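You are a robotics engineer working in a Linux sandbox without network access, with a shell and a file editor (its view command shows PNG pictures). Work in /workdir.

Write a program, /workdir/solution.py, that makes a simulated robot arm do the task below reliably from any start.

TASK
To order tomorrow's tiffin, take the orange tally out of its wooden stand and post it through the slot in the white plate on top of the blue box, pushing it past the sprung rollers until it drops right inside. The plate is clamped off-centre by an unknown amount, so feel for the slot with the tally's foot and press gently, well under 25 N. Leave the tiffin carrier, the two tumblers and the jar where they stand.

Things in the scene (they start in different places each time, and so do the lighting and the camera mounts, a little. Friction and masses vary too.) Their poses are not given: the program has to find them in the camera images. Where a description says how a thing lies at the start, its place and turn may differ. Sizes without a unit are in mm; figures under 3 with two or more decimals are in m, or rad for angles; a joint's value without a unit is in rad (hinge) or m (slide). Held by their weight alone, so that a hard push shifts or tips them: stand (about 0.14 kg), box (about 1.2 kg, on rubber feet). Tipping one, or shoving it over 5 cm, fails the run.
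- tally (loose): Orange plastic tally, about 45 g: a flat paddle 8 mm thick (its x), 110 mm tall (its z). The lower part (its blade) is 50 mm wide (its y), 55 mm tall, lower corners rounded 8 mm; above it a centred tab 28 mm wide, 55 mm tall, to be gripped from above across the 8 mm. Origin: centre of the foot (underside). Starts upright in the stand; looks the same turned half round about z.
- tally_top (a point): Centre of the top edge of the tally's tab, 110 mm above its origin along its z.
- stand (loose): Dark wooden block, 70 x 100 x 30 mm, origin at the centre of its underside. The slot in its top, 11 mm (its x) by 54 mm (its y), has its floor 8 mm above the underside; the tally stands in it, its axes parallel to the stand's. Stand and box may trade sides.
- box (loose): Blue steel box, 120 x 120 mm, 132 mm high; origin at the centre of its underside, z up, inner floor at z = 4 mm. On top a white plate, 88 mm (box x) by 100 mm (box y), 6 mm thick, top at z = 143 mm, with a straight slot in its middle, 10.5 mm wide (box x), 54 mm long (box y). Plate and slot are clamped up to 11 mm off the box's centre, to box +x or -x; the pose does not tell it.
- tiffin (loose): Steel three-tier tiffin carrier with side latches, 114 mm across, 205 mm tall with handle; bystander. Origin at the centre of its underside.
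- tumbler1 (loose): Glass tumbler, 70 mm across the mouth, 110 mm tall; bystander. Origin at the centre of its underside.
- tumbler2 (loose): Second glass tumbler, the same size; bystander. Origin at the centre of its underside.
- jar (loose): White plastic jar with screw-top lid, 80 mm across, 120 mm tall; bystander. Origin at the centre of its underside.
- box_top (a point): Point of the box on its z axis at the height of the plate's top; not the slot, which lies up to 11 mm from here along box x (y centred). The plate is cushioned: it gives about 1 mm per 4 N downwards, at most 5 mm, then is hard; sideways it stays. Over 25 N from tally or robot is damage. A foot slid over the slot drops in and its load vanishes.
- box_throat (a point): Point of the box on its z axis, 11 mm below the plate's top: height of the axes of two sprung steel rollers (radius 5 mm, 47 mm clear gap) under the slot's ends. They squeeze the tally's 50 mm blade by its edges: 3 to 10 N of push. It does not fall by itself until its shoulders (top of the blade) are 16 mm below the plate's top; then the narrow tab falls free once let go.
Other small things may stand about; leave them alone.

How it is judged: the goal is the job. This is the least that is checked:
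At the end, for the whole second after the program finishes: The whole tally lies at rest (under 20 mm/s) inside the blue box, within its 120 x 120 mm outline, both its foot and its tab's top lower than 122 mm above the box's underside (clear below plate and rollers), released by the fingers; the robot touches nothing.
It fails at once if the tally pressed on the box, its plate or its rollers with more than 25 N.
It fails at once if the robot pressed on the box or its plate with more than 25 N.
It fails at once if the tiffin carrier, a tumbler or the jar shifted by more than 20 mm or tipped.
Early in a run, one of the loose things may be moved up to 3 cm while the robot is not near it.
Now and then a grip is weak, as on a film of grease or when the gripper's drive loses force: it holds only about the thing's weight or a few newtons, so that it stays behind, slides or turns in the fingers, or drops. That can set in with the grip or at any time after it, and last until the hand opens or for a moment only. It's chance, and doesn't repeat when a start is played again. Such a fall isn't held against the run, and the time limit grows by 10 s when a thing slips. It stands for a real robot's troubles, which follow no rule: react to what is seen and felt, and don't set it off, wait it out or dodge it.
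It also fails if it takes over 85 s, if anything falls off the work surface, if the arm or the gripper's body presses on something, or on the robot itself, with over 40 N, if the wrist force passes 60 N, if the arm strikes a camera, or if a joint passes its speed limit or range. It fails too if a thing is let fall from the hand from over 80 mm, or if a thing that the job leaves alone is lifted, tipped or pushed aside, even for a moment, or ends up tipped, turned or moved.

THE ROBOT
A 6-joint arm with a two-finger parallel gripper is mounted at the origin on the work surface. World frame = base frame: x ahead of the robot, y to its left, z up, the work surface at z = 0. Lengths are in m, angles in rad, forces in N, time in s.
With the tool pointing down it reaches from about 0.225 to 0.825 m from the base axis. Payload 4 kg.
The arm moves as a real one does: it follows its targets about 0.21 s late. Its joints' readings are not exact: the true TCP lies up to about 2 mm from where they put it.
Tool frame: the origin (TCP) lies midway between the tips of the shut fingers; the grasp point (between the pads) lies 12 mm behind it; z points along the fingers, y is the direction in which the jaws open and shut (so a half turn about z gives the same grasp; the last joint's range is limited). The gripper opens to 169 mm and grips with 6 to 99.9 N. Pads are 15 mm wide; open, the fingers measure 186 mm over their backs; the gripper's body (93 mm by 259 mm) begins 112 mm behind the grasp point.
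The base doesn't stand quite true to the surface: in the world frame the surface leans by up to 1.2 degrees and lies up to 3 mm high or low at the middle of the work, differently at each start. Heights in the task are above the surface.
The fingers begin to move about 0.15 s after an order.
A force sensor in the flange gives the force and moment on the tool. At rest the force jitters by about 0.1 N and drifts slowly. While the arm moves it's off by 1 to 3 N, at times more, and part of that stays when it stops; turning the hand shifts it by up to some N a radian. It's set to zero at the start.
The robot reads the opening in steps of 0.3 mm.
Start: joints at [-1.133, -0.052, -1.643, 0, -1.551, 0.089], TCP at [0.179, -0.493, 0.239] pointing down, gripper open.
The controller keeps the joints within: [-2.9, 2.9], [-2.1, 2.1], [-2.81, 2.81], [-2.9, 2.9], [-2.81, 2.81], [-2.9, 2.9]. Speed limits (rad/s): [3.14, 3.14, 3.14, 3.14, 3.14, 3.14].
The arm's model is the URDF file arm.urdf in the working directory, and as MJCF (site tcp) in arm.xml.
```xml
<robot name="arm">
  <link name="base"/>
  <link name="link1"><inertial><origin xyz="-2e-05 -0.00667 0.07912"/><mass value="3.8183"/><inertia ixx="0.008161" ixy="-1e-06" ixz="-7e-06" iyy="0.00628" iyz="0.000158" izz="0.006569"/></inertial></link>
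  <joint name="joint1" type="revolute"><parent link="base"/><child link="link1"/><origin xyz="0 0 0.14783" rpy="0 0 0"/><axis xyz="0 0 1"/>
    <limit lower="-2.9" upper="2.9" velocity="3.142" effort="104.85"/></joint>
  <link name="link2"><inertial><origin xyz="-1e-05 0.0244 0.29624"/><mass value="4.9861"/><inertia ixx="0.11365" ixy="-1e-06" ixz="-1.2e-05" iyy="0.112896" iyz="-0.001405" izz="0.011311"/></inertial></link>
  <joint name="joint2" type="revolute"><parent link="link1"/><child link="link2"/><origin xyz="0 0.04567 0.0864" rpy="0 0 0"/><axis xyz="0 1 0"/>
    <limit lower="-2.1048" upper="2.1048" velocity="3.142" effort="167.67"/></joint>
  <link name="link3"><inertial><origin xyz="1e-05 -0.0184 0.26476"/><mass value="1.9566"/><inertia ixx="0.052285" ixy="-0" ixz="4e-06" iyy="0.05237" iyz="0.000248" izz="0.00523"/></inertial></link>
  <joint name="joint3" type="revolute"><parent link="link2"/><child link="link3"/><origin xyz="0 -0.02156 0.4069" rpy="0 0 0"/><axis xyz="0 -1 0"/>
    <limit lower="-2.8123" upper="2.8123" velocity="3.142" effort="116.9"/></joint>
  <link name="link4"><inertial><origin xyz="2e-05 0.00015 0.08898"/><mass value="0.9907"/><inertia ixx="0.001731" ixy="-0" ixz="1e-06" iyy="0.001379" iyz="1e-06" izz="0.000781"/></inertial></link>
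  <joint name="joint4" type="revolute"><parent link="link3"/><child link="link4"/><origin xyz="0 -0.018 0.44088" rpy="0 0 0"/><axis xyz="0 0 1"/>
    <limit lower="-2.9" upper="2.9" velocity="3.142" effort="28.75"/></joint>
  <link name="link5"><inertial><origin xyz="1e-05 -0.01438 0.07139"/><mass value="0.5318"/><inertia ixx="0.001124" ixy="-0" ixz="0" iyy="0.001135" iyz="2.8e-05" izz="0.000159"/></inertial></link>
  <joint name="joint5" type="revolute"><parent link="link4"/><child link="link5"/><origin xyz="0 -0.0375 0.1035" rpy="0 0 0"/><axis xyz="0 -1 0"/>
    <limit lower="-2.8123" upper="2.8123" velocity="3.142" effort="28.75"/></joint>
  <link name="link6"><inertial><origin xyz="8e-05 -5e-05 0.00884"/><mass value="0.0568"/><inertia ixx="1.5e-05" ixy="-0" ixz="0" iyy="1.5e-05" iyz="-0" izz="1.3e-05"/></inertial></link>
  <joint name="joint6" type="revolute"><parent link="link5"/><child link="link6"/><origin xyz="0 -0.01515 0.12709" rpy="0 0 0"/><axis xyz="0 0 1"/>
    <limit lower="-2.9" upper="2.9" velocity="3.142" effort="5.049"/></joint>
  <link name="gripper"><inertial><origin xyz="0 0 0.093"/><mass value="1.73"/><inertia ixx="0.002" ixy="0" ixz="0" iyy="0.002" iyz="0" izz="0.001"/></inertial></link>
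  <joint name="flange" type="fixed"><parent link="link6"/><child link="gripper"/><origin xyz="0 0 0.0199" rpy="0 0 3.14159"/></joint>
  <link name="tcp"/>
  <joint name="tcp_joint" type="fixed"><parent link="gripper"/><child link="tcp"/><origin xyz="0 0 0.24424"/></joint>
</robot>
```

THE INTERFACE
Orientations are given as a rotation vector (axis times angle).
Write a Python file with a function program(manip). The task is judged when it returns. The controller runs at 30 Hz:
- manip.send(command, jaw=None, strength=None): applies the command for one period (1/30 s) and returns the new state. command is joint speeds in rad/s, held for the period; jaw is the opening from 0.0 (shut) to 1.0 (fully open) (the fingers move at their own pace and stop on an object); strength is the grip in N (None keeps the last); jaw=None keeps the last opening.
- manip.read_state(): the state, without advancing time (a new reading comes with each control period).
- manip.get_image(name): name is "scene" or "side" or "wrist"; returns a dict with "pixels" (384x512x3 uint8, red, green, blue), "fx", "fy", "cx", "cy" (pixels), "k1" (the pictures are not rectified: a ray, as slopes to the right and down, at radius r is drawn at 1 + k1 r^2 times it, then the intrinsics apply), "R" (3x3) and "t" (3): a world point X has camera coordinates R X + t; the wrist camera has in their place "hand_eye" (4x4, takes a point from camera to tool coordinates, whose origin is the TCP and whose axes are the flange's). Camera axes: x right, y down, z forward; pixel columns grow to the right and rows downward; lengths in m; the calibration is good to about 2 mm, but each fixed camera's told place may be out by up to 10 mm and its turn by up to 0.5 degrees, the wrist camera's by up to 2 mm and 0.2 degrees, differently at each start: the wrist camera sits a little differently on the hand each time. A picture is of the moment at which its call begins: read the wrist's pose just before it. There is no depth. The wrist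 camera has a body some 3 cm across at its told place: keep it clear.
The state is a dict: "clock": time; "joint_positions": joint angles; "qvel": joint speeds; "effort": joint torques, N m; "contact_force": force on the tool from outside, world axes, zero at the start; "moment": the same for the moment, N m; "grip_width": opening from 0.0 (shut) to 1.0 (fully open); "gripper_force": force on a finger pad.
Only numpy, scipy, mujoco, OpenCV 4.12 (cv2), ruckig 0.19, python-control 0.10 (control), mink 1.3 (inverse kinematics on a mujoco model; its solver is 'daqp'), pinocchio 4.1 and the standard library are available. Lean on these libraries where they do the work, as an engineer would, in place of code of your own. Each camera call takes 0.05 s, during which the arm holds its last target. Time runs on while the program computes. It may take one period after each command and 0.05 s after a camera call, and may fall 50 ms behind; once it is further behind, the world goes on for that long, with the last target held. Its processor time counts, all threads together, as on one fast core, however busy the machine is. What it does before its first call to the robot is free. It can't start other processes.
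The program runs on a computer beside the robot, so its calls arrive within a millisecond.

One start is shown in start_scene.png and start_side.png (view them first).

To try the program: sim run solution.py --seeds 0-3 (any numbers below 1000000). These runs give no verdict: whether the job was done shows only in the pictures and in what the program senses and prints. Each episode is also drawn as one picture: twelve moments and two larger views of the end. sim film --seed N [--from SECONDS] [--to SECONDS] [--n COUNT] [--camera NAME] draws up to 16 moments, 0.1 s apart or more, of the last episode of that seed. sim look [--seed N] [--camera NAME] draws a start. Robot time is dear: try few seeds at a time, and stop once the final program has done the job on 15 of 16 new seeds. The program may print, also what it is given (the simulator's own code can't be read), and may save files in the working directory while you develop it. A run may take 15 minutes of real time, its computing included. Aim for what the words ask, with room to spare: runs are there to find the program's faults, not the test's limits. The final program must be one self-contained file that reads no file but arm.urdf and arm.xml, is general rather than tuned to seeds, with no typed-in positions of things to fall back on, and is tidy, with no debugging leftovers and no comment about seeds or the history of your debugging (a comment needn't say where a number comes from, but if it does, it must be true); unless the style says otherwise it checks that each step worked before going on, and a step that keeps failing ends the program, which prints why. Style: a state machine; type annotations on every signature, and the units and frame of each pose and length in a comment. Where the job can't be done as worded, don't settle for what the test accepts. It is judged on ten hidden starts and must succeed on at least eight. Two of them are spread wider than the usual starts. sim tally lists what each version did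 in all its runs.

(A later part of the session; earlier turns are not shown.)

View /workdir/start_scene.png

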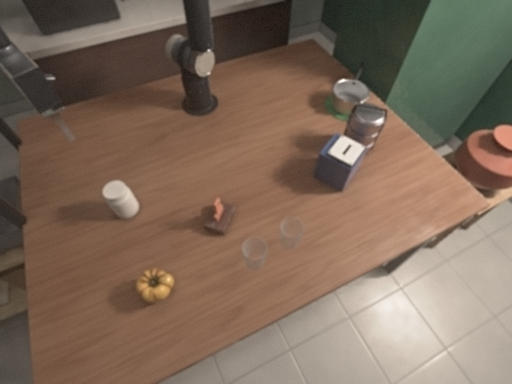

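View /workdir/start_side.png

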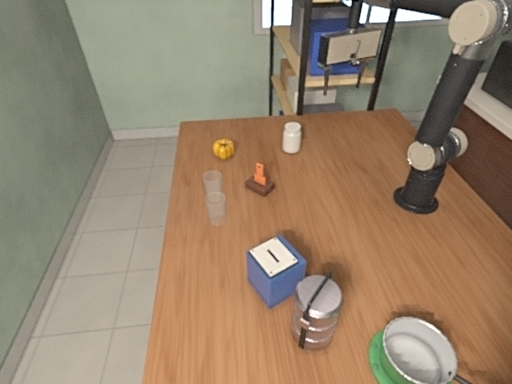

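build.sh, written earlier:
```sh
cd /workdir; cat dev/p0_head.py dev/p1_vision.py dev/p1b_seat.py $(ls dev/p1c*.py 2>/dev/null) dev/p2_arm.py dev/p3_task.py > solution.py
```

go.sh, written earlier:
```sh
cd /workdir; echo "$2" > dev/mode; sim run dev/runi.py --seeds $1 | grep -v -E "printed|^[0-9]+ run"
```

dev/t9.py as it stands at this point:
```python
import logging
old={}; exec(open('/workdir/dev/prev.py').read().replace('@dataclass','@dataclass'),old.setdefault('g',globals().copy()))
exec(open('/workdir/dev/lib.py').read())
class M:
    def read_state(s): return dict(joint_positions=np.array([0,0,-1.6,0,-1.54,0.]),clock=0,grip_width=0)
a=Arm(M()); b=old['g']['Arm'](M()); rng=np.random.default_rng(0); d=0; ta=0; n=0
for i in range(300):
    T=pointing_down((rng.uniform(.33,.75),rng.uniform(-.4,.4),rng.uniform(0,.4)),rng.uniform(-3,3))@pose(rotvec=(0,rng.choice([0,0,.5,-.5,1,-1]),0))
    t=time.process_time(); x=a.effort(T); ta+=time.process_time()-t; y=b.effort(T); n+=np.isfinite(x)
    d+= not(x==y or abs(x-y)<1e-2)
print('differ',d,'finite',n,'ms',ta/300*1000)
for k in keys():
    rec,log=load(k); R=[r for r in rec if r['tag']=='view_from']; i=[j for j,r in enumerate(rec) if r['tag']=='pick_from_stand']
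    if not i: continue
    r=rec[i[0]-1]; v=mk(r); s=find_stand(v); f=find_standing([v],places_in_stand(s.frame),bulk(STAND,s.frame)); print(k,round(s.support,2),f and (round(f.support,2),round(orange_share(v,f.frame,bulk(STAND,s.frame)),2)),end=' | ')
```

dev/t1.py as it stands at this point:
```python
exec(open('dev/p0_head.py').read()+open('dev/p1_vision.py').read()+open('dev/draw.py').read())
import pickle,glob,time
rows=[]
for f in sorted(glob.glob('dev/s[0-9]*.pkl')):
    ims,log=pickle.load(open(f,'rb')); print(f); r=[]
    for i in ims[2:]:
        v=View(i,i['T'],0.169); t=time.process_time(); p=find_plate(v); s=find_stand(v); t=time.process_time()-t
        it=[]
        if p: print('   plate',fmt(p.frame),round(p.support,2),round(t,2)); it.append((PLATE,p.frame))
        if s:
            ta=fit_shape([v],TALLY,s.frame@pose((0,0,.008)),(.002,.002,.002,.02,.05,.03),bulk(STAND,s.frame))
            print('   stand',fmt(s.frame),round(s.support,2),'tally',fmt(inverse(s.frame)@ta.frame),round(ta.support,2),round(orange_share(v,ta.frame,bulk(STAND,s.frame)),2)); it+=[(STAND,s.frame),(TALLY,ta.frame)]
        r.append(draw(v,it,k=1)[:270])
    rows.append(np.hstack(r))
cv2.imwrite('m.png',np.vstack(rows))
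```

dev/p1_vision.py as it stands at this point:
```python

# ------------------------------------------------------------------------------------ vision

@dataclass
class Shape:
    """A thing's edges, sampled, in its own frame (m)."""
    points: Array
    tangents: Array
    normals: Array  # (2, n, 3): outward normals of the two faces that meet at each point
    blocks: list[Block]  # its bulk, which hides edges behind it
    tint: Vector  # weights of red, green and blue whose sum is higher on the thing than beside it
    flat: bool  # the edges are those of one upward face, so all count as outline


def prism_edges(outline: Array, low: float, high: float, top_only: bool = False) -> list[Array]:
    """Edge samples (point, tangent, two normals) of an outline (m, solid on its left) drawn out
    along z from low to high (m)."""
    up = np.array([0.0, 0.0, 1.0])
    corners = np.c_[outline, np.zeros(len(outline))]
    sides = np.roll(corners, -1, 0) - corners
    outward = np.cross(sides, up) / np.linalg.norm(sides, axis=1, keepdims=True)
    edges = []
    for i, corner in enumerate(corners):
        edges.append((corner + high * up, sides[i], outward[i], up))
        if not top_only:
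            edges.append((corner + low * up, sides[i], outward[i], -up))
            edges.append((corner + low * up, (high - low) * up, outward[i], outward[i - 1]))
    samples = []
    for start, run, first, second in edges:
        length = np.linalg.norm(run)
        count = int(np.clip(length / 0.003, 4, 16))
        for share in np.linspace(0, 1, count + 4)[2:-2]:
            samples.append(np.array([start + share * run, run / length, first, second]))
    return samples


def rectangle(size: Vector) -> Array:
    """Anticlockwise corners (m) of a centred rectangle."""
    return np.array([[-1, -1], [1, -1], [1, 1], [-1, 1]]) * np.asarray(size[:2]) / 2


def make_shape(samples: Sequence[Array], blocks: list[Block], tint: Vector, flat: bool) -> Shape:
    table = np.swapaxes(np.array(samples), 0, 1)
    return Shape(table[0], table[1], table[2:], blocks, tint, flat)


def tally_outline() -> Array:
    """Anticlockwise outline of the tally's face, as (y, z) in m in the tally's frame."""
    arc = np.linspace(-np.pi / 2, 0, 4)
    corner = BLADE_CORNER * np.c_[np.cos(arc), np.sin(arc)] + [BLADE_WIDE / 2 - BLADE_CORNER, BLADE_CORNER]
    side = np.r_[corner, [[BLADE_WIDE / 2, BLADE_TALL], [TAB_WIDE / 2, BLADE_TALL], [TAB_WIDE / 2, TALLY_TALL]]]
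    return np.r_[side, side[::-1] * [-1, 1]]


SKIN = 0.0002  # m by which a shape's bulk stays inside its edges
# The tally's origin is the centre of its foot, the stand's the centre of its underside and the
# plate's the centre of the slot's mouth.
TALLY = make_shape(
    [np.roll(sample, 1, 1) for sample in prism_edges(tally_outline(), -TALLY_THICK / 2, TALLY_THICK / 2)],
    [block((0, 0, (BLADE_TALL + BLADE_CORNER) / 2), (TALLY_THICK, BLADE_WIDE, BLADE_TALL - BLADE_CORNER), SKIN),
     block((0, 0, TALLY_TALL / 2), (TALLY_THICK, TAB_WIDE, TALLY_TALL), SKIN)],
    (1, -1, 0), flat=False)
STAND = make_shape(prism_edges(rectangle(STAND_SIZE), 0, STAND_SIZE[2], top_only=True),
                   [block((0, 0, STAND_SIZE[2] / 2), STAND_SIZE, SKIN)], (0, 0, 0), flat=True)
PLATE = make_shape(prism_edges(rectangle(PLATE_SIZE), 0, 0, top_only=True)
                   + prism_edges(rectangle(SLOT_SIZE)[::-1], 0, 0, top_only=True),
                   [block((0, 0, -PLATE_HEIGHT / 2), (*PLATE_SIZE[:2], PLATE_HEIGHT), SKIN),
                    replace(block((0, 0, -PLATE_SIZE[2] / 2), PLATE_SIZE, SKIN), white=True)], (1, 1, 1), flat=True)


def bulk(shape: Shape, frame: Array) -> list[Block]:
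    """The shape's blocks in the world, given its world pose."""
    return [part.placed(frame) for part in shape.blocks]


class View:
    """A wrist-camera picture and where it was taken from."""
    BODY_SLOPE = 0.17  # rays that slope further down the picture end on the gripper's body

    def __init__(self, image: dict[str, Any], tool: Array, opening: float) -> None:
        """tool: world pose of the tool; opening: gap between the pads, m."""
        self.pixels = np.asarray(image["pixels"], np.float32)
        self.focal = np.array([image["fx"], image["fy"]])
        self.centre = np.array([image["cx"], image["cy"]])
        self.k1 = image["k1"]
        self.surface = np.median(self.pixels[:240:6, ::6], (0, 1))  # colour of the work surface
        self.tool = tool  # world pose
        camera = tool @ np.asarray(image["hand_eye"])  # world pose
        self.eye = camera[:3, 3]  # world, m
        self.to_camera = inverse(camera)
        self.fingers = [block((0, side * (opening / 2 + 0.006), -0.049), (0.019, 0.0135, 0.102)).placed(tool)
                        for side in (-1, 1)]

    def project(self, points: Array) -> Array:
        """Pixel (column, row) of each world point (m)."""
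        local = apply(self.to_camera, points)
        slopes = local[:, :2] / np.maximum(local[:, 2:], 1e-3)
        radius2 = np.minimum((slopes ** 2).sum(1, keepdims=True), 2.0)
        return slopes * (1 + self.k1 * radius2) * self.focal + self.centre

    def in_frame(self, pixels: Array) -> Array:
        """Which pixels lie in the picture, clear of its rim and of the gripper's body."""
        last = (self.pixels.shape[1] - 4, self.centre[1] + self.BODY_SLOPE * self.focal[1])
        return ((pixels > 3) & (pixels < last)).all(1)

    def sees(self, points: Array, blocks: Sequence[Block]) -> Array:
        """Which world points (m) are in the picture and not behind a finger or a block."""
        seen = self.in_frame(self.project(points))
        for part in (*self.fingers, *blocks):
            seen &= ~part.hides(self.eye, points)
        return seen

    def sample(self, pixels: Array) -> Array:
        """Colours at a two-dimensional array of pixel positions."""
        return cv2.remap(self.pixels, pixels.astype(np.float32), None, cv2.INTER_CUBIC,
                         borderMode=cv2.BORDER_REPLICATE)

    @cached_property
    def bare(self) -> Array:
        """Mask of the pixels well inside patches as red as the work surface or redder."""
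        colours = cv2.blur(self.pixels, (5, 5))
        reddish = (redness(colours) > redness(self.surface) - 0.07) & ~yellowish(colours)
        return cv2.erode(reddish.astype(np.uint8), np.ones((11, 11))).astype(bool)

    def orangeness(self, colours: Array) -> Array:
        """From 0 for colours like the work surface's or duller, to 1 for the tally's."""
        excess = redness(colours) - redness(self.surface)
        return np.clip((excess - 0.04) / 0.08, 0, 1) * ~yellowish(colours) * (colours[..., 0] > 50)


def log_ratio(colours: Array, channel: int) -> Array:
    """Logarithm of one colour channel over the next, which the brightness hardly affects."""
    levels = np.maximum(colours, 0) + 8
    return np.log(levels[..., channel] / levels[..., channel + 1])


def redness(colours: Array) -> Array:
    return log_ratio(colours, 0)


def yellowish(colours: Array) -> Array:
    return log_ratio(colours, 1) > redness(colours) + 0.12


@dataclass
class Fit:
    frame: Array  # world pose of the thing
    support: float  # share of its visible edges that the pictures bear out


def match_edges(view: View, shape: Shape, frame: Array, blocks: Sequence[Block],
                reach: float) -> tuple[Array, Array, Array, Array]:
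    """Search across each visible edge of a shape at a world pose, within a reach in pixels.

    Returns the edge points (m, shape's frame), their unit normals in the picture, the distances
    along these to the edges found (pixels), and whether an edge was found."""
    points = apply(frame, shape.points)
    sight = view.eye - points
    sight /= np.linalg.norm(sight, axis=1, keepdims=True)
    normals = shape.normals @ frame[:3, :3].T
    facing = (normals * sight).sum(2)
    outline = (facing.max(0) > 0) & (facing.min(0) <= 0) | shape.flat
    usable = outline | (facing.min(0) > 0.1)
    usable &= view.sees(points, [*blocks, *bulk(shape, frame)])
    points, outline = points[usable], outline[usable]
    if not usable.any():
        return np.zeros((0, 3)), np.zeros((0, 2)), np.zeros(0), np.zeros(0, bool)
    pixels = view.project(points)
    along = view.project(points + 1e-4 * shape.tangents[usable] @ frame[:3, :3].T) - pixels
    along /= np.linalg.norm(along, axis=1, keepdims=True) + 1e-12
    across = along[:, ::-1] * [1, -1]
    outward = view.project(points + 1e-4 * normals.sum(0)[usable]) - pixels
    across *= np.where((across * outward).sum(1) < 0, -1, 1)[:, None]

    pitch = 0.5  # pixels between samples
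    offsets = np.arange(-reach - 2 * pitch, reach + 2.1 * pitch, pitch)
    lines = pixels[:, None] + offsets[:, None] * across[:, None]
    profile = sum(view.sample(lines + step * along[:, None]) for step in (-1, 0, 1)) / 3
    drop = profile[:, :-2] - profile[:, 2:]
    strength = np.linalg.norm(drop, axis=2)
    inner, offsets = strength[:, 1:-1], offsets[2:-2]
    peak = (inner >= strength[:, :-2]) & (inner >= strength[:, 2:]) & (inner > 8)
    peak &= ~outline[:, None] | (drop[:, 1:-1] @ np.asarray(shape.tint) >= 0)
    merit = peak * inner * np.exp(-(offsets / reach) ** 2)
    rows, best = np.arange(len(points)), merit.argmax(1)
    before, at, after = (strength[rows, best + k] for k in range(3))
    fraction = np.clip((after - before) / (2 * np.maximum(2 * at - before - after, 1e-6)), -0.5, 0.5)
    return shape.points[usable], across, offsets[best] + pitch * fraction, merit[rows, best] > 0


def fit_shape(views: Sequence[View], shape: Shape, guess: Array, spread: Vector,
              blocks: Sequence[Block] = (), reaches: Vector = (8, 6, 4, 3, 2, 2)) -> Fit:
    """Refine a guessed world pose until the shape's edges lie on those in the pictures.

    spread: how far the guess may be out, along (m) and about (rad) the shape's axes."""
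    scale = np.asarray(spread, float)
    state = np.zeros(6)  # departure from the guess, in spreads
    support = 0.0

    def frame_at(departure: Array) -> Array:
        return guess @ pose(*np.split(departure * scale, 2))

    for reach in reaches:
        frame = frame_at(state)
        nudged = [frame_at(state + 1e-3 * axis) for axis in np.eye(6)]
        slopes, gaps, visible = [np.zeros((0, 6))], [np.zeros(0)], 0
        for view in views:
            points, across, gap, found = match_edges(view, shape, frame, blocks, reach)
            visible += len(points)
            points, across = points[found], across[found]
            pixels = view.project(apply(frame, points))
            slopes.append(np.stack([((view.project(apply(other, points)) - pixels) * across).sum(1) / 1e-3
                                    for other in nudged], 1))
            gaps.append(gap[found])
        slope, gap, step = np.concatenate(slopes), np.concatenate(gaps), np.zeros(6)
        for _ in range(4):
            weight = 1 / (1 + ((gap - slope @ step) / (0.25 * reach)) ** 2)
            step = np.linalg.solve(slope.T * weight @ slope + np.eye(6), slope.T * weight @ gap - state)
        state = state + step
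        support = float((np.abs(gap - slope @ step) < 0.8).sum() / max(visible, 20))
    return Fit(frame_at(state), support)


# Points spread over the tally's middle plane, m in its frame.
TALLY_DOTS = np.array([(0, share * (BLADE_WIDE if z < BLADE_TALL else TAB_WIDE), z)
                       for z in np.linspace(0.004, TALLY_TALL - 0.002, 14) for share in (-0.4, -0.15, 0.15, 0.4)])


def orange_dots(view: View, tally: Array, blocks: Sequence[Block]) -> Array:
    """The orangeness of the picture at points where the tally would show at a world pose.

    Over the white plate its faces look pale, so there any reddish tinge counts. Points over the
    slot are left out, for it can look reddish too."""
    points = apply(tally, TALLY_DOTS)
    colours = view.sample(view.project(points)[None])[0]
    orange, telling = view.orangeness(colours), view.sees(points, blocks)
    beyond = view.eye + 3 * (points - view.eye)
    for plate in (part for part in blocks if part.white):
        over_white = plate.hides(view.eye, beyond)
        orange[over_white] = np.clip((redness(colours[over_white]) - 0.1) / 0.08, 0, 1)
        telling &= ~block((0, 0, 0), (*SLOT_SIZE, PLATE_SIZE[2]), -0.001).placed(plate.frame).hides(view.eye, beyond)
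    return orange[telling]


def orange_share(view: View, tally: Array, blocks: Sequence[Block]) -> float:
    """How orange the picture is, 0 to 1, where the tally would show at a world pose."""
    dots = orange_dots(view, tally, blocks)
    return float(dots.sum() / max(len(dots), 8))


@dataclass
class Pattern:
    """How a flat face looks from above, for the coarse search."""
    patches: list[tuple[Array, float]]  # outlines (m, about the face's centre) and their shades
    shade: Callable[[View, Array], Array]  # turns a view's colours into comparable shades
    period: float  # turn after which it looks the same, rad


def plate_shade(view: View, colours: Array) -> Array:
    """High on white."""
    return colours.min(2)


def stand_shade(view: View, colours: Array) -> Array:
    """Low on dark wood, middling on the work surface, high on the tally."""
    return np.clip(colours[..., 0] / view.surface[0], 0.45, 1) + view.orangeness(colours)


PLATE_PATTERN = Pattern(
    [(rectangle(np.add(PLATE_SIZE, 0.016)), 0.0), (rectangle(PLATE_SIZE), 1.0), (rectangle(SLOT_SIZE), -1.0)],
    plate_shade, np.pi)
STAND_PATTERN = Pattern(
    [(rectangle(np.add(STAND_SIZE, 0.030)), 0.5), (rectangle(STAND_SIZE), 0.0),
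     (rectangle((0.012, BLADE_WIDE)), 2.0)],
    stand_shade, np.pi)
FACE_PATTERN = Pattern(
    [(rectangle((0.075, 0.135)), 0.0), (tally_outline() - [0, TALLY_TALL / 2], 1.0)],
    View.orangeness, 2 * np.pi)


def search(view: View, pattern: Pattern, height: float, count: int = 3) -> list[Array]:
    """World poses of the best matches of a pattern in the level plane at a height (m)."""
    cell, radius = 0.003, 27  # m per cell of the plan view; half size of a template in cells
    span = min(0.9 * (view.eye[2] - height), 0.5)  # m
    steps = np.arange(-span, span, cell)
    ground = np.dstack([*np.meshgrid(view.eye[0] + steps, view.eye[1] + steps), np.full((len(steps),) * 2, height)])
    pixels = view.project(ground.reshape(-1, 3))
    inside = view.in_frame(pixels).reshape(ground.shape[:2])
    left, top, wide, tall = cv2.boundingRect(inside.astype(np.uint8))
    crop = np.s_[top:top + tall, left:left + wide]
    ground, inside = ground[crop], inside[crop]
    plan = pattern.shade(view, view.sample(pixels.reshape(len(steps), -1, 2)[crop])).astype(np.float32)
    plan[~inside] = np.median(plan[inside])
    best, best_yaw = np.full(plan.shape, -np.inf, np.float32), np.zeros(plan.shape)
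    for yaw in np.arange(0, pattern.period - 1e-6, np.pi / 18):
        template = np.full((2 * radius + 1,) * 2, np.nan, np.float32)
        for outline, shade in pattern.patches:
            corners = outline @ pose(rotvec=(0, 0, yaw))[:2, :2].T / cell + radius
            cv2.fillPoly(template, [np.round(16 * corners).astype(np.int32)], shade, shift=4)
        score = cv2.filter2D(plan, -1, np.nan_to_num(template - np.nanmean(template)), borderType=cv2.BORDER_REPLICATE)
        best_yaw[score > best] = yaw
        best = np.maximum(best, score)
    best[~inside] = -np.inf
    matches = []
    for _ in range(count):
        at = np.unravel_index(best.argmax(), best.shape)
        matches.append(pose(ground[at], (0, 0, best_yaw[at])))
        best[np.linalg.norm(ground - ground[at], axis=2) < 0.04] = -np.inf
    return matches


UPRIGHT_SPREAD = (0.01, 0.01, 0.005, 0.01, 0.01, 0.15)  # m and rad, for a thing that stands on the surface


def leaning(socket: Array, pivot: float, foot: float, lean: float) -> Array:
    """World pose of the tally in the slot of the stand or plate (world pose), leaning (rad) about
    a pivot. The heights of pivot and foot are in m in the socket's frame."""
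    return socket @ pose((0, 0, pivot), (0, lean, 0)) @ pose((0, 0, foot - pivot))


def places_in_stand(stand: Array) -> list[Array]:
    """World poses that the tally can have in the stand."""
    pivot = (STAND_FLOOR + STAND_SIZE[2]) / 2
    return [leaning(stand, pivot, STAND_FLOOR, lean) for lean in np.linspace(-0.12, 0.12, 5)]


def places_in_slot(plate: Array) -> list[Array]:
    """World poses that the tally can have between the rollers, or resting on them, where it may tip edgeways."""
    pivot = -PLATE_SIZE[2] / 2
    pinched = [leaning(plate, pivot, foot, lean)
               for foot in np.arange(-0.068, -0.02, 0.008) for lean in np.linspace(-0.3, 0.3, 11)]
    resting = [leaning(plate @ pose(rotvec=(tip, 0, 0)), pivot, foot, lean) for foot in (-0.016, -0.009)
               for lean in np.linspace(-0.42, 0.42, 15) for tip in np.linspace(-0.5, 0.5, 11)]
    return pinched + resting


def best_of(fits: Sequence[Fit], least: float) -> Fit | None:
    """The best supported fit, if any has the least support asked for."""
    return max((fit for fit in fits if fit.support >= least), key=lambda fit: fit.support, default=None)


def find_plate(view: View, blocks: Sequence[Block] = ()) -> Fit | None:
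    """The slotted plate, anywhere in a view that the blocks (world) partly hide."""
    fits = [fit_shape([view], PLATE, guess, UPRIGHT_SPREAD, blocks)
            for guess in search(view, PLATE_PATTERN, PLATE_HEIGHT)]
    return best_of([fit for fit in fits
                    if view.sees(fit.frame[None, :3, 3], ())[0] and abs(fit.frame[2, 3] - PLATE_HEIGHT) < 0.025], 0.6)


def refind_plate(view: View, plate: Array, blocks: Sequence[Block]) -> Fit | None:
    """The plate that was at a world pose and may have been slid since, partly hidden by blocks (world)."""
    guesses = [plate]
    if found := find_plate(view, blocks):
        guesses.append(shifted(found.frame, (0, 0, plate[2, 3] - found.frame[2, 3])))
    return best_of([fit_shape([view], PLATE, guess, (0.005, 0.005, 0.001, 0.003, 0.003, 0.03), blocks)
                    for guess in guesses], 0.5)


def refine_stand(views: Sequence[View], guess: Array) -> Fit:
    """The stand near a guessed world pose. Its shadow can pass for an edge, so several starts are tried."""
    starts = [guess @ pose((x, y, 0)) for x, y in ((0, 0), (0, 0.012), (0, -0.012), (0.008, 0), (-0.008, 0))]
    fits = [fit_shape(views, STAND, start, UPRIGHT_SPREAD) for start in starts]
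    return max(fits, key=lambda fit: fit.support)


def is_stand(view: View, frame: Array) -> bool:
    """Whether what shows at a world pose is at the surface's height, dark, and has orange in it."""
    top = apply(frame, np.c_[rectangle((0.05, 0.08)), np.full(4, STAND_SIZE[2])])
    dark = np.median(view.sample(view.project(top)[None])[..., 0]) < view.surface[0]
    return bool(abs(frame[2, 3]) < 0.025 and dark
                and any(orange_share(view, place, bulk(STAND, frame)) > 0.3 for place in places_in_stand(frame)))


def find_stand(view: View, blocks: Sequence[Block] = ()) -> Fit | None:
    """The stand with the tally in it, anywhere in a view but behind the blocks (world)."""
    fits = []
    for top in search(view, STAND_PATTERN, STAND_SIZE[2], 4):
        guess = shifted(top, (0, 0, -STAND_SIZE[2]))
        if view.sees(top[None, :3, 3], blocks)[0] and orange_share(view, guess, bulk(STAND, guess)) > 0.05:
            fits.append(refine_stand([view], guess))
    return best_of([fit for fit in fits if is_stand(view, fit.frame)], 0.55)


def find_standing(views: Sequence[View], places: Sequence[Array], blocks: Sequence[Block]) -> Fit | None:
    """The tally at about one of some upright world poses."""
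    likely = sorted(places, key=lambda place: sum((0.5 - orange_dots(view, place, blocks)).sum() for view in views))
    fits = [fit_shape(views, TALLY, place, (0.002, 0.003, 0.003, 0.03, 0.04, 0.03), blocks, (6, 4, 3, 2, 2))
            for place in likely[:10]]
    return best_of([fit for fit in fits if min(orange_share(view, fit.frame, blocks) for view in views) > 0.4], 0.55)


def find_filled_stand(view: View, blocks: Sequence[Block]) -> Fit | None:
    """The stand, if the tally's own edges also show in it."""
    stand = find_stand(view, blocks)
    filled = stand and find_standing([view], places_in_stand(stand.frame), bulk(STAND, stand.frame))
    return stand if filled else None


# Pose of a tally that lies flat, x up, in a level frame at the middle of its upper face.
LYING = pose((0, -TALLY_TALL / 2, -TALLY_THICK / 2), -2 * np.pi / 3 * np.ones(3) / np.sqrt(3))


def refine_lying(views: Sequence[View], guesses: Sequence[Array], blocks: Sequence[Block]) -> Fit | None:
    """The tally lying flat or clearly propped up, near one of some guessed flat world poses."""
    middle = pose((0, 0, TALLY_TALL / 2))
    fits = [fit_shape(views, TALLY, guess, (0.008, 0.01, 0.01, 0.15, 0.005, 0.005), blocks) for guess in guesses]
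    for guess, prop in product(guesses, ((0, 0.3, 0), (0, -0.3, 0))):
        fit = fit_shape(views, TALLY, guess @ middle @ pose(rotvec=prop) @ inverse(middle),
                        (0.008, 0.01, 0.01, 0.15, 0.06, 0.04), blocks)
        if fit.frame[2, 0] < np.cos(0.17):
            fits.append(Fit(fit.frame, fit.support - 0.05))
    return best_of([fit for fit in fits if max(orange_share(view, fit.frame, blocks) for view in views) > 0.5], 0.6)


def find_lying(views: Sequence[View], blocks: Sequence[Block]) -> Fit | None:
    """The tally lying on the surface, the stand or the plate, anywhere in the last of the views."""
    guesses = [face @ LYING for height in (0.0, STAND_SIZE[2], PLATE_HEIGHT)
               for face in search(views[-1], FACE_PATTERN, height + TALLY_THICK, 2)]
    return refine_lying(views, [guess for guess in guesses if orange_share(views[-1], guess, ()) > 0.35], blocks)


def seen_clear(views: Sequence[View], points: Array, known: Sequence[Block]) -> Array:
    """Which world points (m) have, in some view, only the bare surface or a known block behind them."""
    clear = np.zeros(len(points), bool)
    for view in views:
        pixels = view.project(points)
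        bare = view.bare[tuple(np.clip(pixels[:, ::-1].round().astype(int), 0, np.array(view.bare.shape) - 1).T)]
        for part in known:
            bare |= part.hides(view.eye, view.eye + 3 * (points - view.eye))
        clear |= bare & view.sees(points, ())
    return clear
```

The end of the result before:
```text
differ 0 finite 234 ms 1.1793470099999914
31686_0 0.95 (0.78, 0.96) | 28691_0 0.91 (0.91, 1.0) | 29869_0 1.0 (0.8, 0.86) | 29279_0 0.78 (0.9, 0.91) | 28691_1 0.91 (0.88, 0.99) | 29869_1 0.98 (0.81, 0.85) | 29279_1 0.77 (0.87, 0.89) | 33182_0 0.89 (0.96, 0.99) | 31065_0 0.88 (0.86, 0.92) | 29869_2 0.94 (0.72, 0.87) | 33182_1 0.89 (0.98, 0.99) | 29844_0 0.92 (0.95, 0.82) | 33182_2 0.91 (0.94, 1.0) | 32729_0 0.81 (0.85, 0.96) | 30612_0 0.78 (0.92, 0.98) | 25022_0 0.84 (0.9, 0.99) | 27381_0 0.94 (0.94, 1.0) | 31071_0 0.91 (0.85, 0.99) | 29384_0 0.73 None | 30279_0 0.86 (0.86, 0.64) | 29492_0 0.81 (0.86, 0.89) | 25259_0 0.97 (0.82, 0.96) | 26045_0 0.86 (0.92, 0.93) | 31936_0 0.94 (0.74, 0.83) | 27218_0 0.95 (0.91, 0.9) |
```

```bash
cd /workdir; cat > dev/t9.py <<'E'
exec(open('/workdir/dev/lib.py').read())
rec,log=load('29384_0'); i=[j for j,r in enumerate(rec) if r['tag']=='pick_from_stand'][0]
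vs=[mk(rec[i-1]),mk(rec[i])]; s=find_stand(vs[0]); s2=refine_stand(vs,s.frame); bl=bulk(STAND,s.frame); print(fmt(s.frame),fmt(s2.frame),s2.support); ims=[]
t=find_standing(vs,places_in_stand(s2.frame),bulk(STAND,s2.frame)); print(fmt(t.frame),t.support)
for pl in places_in_stand(s.frame):
    f=fit_shape(vs[:1],TALLY,pl,(0.002, 0.003, 0.003, 0.03, 0.04, 0.03),bl,(6,4,3,2,2)); print(fmt(f.frame),round(f.support,2),round(orange_share(vs[0],f.frame,bl),2))
for v,S in zip(vs,(s,s2)):
    c=v.project(s.frame[None,:3,3])[0]; ims.append(draw(v,[(STAND,S.frame),(TALLY,t.frame)],k=4,crop=(c[0],c[1]+5,130,150)))
cv2.imwrite('m.png',grid(ims,2))
E
python3 dev/t9.py
```

View /workdir/m.png

```text
[610.1, 65.7, -2.1, -0.0, 0.0, -2.4] [611.5, 80.1, -8.2, -0.4, -0.0, -1.5] 0.65625
[611.7, 78.6, 7.2, -0.1, -0.8, -1.7] 0.8958333333333334
[608.9, 65.7, 6.3, -0.6, -3.9, -2.0] 0.24 0.46
[608.4, 66.0, 6.2, -1.1, -3.6, -2.0] 0.25 0.44
[608.3, 68.1, 5.6, 0.4, 1.0, 2.7] 0.43 0.84
[604.0, 67.2, 6.3, -0.5, 3.0, 1.0] 0.51 0.85
[610.3, 64.0, 6.4, 1.1, 4.3, -2.1] 0.43 0.88
```

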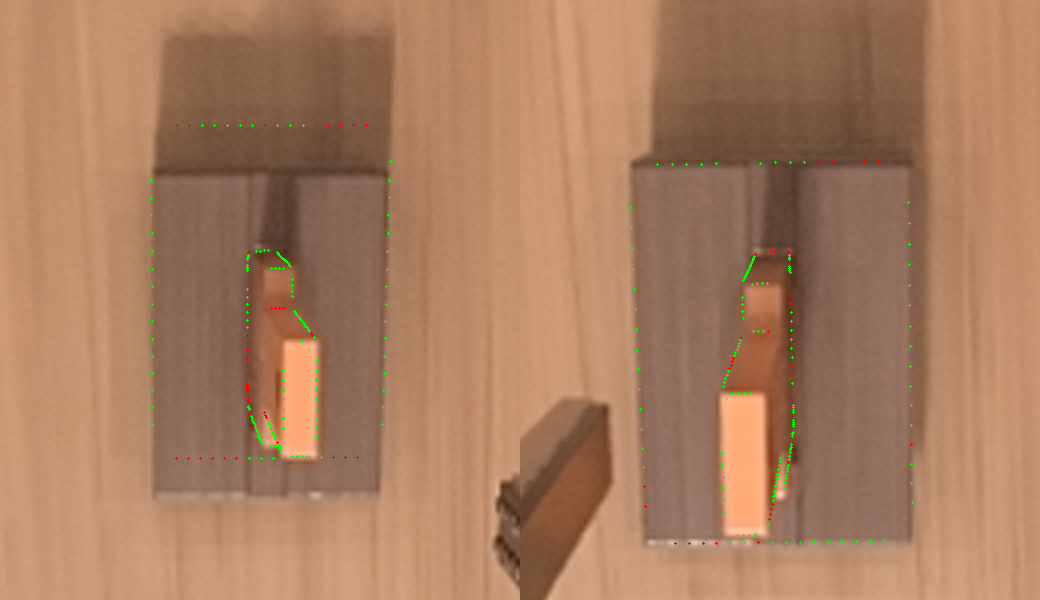

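```bash
cd /workdir; python3 - <<'E'
s=open('dev/p1_vision.py').read()
a=s.index("    starts = [guess @ pose((x, y, 0))"); b=s.index("def is_stand")
s=s[:a]+'''    best = fit_shape(views, STAND, guess, UPRIGHT_SPREAD)
    for axis in np.eye(3)[[1, 0]]:
        fits = [fit_shape(views, STAND, best.frame @ pose(axis * offset), UPRIGHT_SPREAD)
                for offset in (-0.028, -0.019, -0.01, 0.01, 0.019, 0.028)]
        best = max([best, *fits], key=lambda fit: fit.support)
    return best


'''+s[b:]
s=s.replace("""    return [leaning(stand, pivot, STAND_FLOOR, lean) for lean in np.linspace(-0.12, 0.12, 5)]""","""    return [leaning(stand @ pose((0, along, 0)), pivot, STAND_FLOOR, lean)
            for lean in np.linspace(-0.12, 0.12, 5) for along in (0.0, -0.004, 0.004)]""")
open('dev/p1_vision.py','w').write(s)
E
sh dev/build.sh; cat > dev/t9.py <<'E'
exec(open('/workdir/dev/lib.py').read())
for k in keys():
    rec,log=load(k); i=[j for j,r in enumerate(rec) if r['tag']=='pick_from_stand']
    if not i: continue
    r=rec[i[0]-1]; vs=[mk(r),mk(rec[i[0]])]; t=time.process_time(); s=find_filled_stand(vs[0],bulk(PLATE,r['plate']))
    if not s: print(k,'NONE'); continue
    s2=refine_stand(vs,s.frame); f=find_standing(vs,places_in_stand(s2.frame),bulk(STAND,s2.frame)); t=time.process_time()-t
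    sv=[find_stand(mk(x)) for x in rec[:i[0]-2]]
    print(k,round(s.support,2),round(s2.support,2),round(f.support,2),fmt(inverse(s2.frame)@f.frame),[x and round(float(np.linalg.norm((x.frame-s2.frame)[:2,3]))*1000) for x in sv],round(t,1))
E
OMP_NUM_THREADS=1 python3 dev/t9.py
```

```text
31686_0 0.97 0.83 0.88 [0.5, -1.1, 13.7, -0.3, 0.5, -0.1] [6] 1.1
28691_0 0.97 0.88 0.89 [-0.5, 1.2, 14.3, -0.2, -0.8, -0.1] [3] 0.8
29869_0 1.0 0.88 0.81 [1.0, -0.7, 9.4, 0.6, -1.2, -0.2] [None] 0.8
29279_0 0.88 0.73 0.83 [-1.0, 0.4, 8.6, 0.4, 1.3, 0.6] [10] 0.7
28691_1 0.92 0.84 0.88 [-0.4, 1.4, 14.0, 0.2, -0.9, -0.1] [3] 1.0
29869_1 0.98 0.81 0.83 [0.6, -2.1, 10.1, -0.4, -0.9, 0.1] [None, 3] 0.8
29279_1 0.83 0.76 0.85 [-0.9, -1.0, 9.8, 0.3, 1.1, 0.8] [9] 0.9
33182_0 0.89 0.88 0.96 [-0.2, 0.4, 10.0, 0.7, 0.5, -0.0] [8, 3] 0.8
31065_0 0.92 0.8 0.89 [1.5, -1.3, 15.7, 0.0, 0.1, -0.5] [4] 0.9
29869_2 0.95 0.87 0.77 [1.4, -2.4, 12.6, -0.2, -1.3, 0.6] [None, 3] 0.9
33182_1 0.89 0.84 0.98 [-0.1, 0.4, 10.3, 0.8, 0.3, -0.1] [8, 3] 0.8
29844_0 0.94 0.84 0.93 [-0.7, 1.0, 12.8, 0.1, 1.0, -0.5] [0] 1.0
33182_2 0.91 0.88 0.9 [0.0, 0.2, 9.9, 0.6, 0.3, -0.6] [8, 3] 0.9
32729_0 0.81 0.84 0.85 [0.1, -0.8, 10.4, 0.3, 0.1, 0.2] [7] 0.9
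30612_0 0.78 0.8 0.95 [0.2, -0.3, 8.6, 0.4, -0.4, 0.6] [1] 1.0
25022_0 0.84 0.76 0.87 [0.1, -0.4, 10.0, -0.8, -0.9, -0.2] [9] 1.0
27381_0 0.94 0.86 0.84 [0.7, 0.3, 7.8, 0.3, 0.7, 0.0] [3] 0.8
31071_0 0.89 0.84 0.86 [-0.4, 0.1, 11.8, 0.7, -0.4, 0.0] [3] 0.7
29384_0 0.73 0.66 0.9 [0.3, -1.5, 15.4, 0.3, -0.9, -0.2] [2] 0.9
30279_0 0.89 0.82 0.93 [-0.4, 0.3, 9.7, -0.0, 0.4, -0.1] [5, 6] 0.6
29492_0 0.81 0.82 0.83 [0.4, -0.6, 9.2, 0.5, 0.8, -0.2] [2] 0.8
25259_0 0.97 0.8 0.8 [-0.3, 1.0, 13.4, 0.4, -0.9, -0.0] [2] 0.8
26045_0 0.91 0.76 0.82 [0.0, -1.6, 17.4, 0.3, 0.2, 0.1] [5, None] 0.9
31936_0 0.95 0.75 0.82 [0.4, -0.8, 11.1, 0.6, -0.6, -0.3] [None, 1] 0.7
27218_0 0.95 0.84 0.91 [-0.2, -0.2, 11.2, -0.6, -0.4, 0.2] [6] 0.7
```

```bash
cd /workdir; sed -i 's/(0.002, 0.003, 0.003, 0.03, 0.04, 0.03)/(0.002, 0.003, 0.005, 0.03, 0.04, 0.03)/' dev/p1_vision.py; sh dev/build.sh; sh dev/go.sh 40 "loose"; sh dev/go.sh 41 "dropmid"; sh dev/go.sh 42 "dropslot"; sh dev/go.sh 43 "miss -0.010"
```

```text
seed 40: ran (35.33 s, 1.13 s of it while the program computed)
  peaks (forces smoothed over 0.04 s; joint_speed as a share of its limit): {'wrist_N': 4.03, 'joint_speed': 0.62}
      0.1 s  SURVEY
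      1.9 s  INSPECT_BOX
      3.8 s  PICK_FROM_STAND
     11.5 s  CARRY
     14.0 s  ALIGN
     16.5 s  FEEL
     18.5 s  PUSH
    INJECT loose
     20.4 s  weak grip: the fingers slid 18 mm down the tab
     20.4 s  REGRIP
     21.2 s  FEEL
     21.2 s  PUSH
     24.5 s  RELEASE
     26.1 s  the rollers still hold the tally
     27.8 s  PUSH
     28.8 s  RELEASE
     30.5 s  VERIFY
    The tally is in the box.
    rec 28670_0
seed 40 drawn, picture: /workdir/pics/film_58_40.png
seed 41: ran (68.3 s, 3.43 s of it while the program computed)
  peaks (forces smoothed over 0.04 s; joint_speed as a share of its limit): {'wrist_N': 10.08, 'joint_speed': 0.64}
      0.1 s  SURVEY
      1.9 s  INSPECT_BOX
      3.6 s  PICK_FROM_STAND
     11.1 s  CARRY
    INJECT dropmid
     14.8 s  the tally is out of the fingers
     14.8 s  LOCATE
     15.9 s  PICK_LYING
     27.9 s  LAY_ON_BOX
     34.8 s  PICK_LYING
     46.6 s  CARRY
     50.6 s  ALIGN
     52.2 s  FEEL
     54.5 s  PUSH
     58.6 s  RELEASE
     60.4 s  VERIFY
    The tally is in the box.
    rec 30212_0
seed 41 drawn, picture: /workdir/pics/film_59_41.png
seed 42: ran (45.56 s, 1.34 s of it while the program computed)
  peaks (forces smoothed over 0.04 s; joint_speed as a share of its limit): {'wrist_N': 4.29, 'joint_speed': 0.63}
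      0.1 s  SURVEY
      3.7 s  INSPECT_BOX
      5.4 s  PICK_FROM_STAND
     13.2 s  CARRY
     16.5 s  ALIGN
     19.0 s  FEEL
    INJECT dropslot
     20.3 s  the tally is out of the fingers
     20.3 s  LOCATE
     21.4 s  PICK_FROM_SLOT
     28.0 s  the tally has tipped on the rollers
     30.2 s  ALIGN
     32.8 s  FEEL
     34.8 s  PUSH
     39.1 s  RELEASE
     40.8 s  VERIFY
    The tally is in the box.
    rec 31622_0
seed 42 drawn, picture: /workdir/pics/film_60_42.png
seed 43: ran (37.48 s, 1.04 s of it while the program computed)
  peaks (forces smoothed over 0.04 s; joint_speed as a share of its limit): {'wrist_N': 5.31, 'joint_speed': 0.48}
      0.1 s  SURVEY
      1.9 s  INSPECT_BOX
      3.6 s  PICK_FROM_STAND
     11.4 s  CARRY
     14.4 s  ALIGN
     16.9 s  FEEL
    INJECT miss
     19.4 s  the foot is on the plate: feeling for the slot
     26.6 s  PUSH
     30.9 s  RELEASE
     32.6 s  VERIFY
    The tally is in the box.
    rec 30877_0
seed 43 drawn, picture: /workdir/pics/film_61_43.png
```

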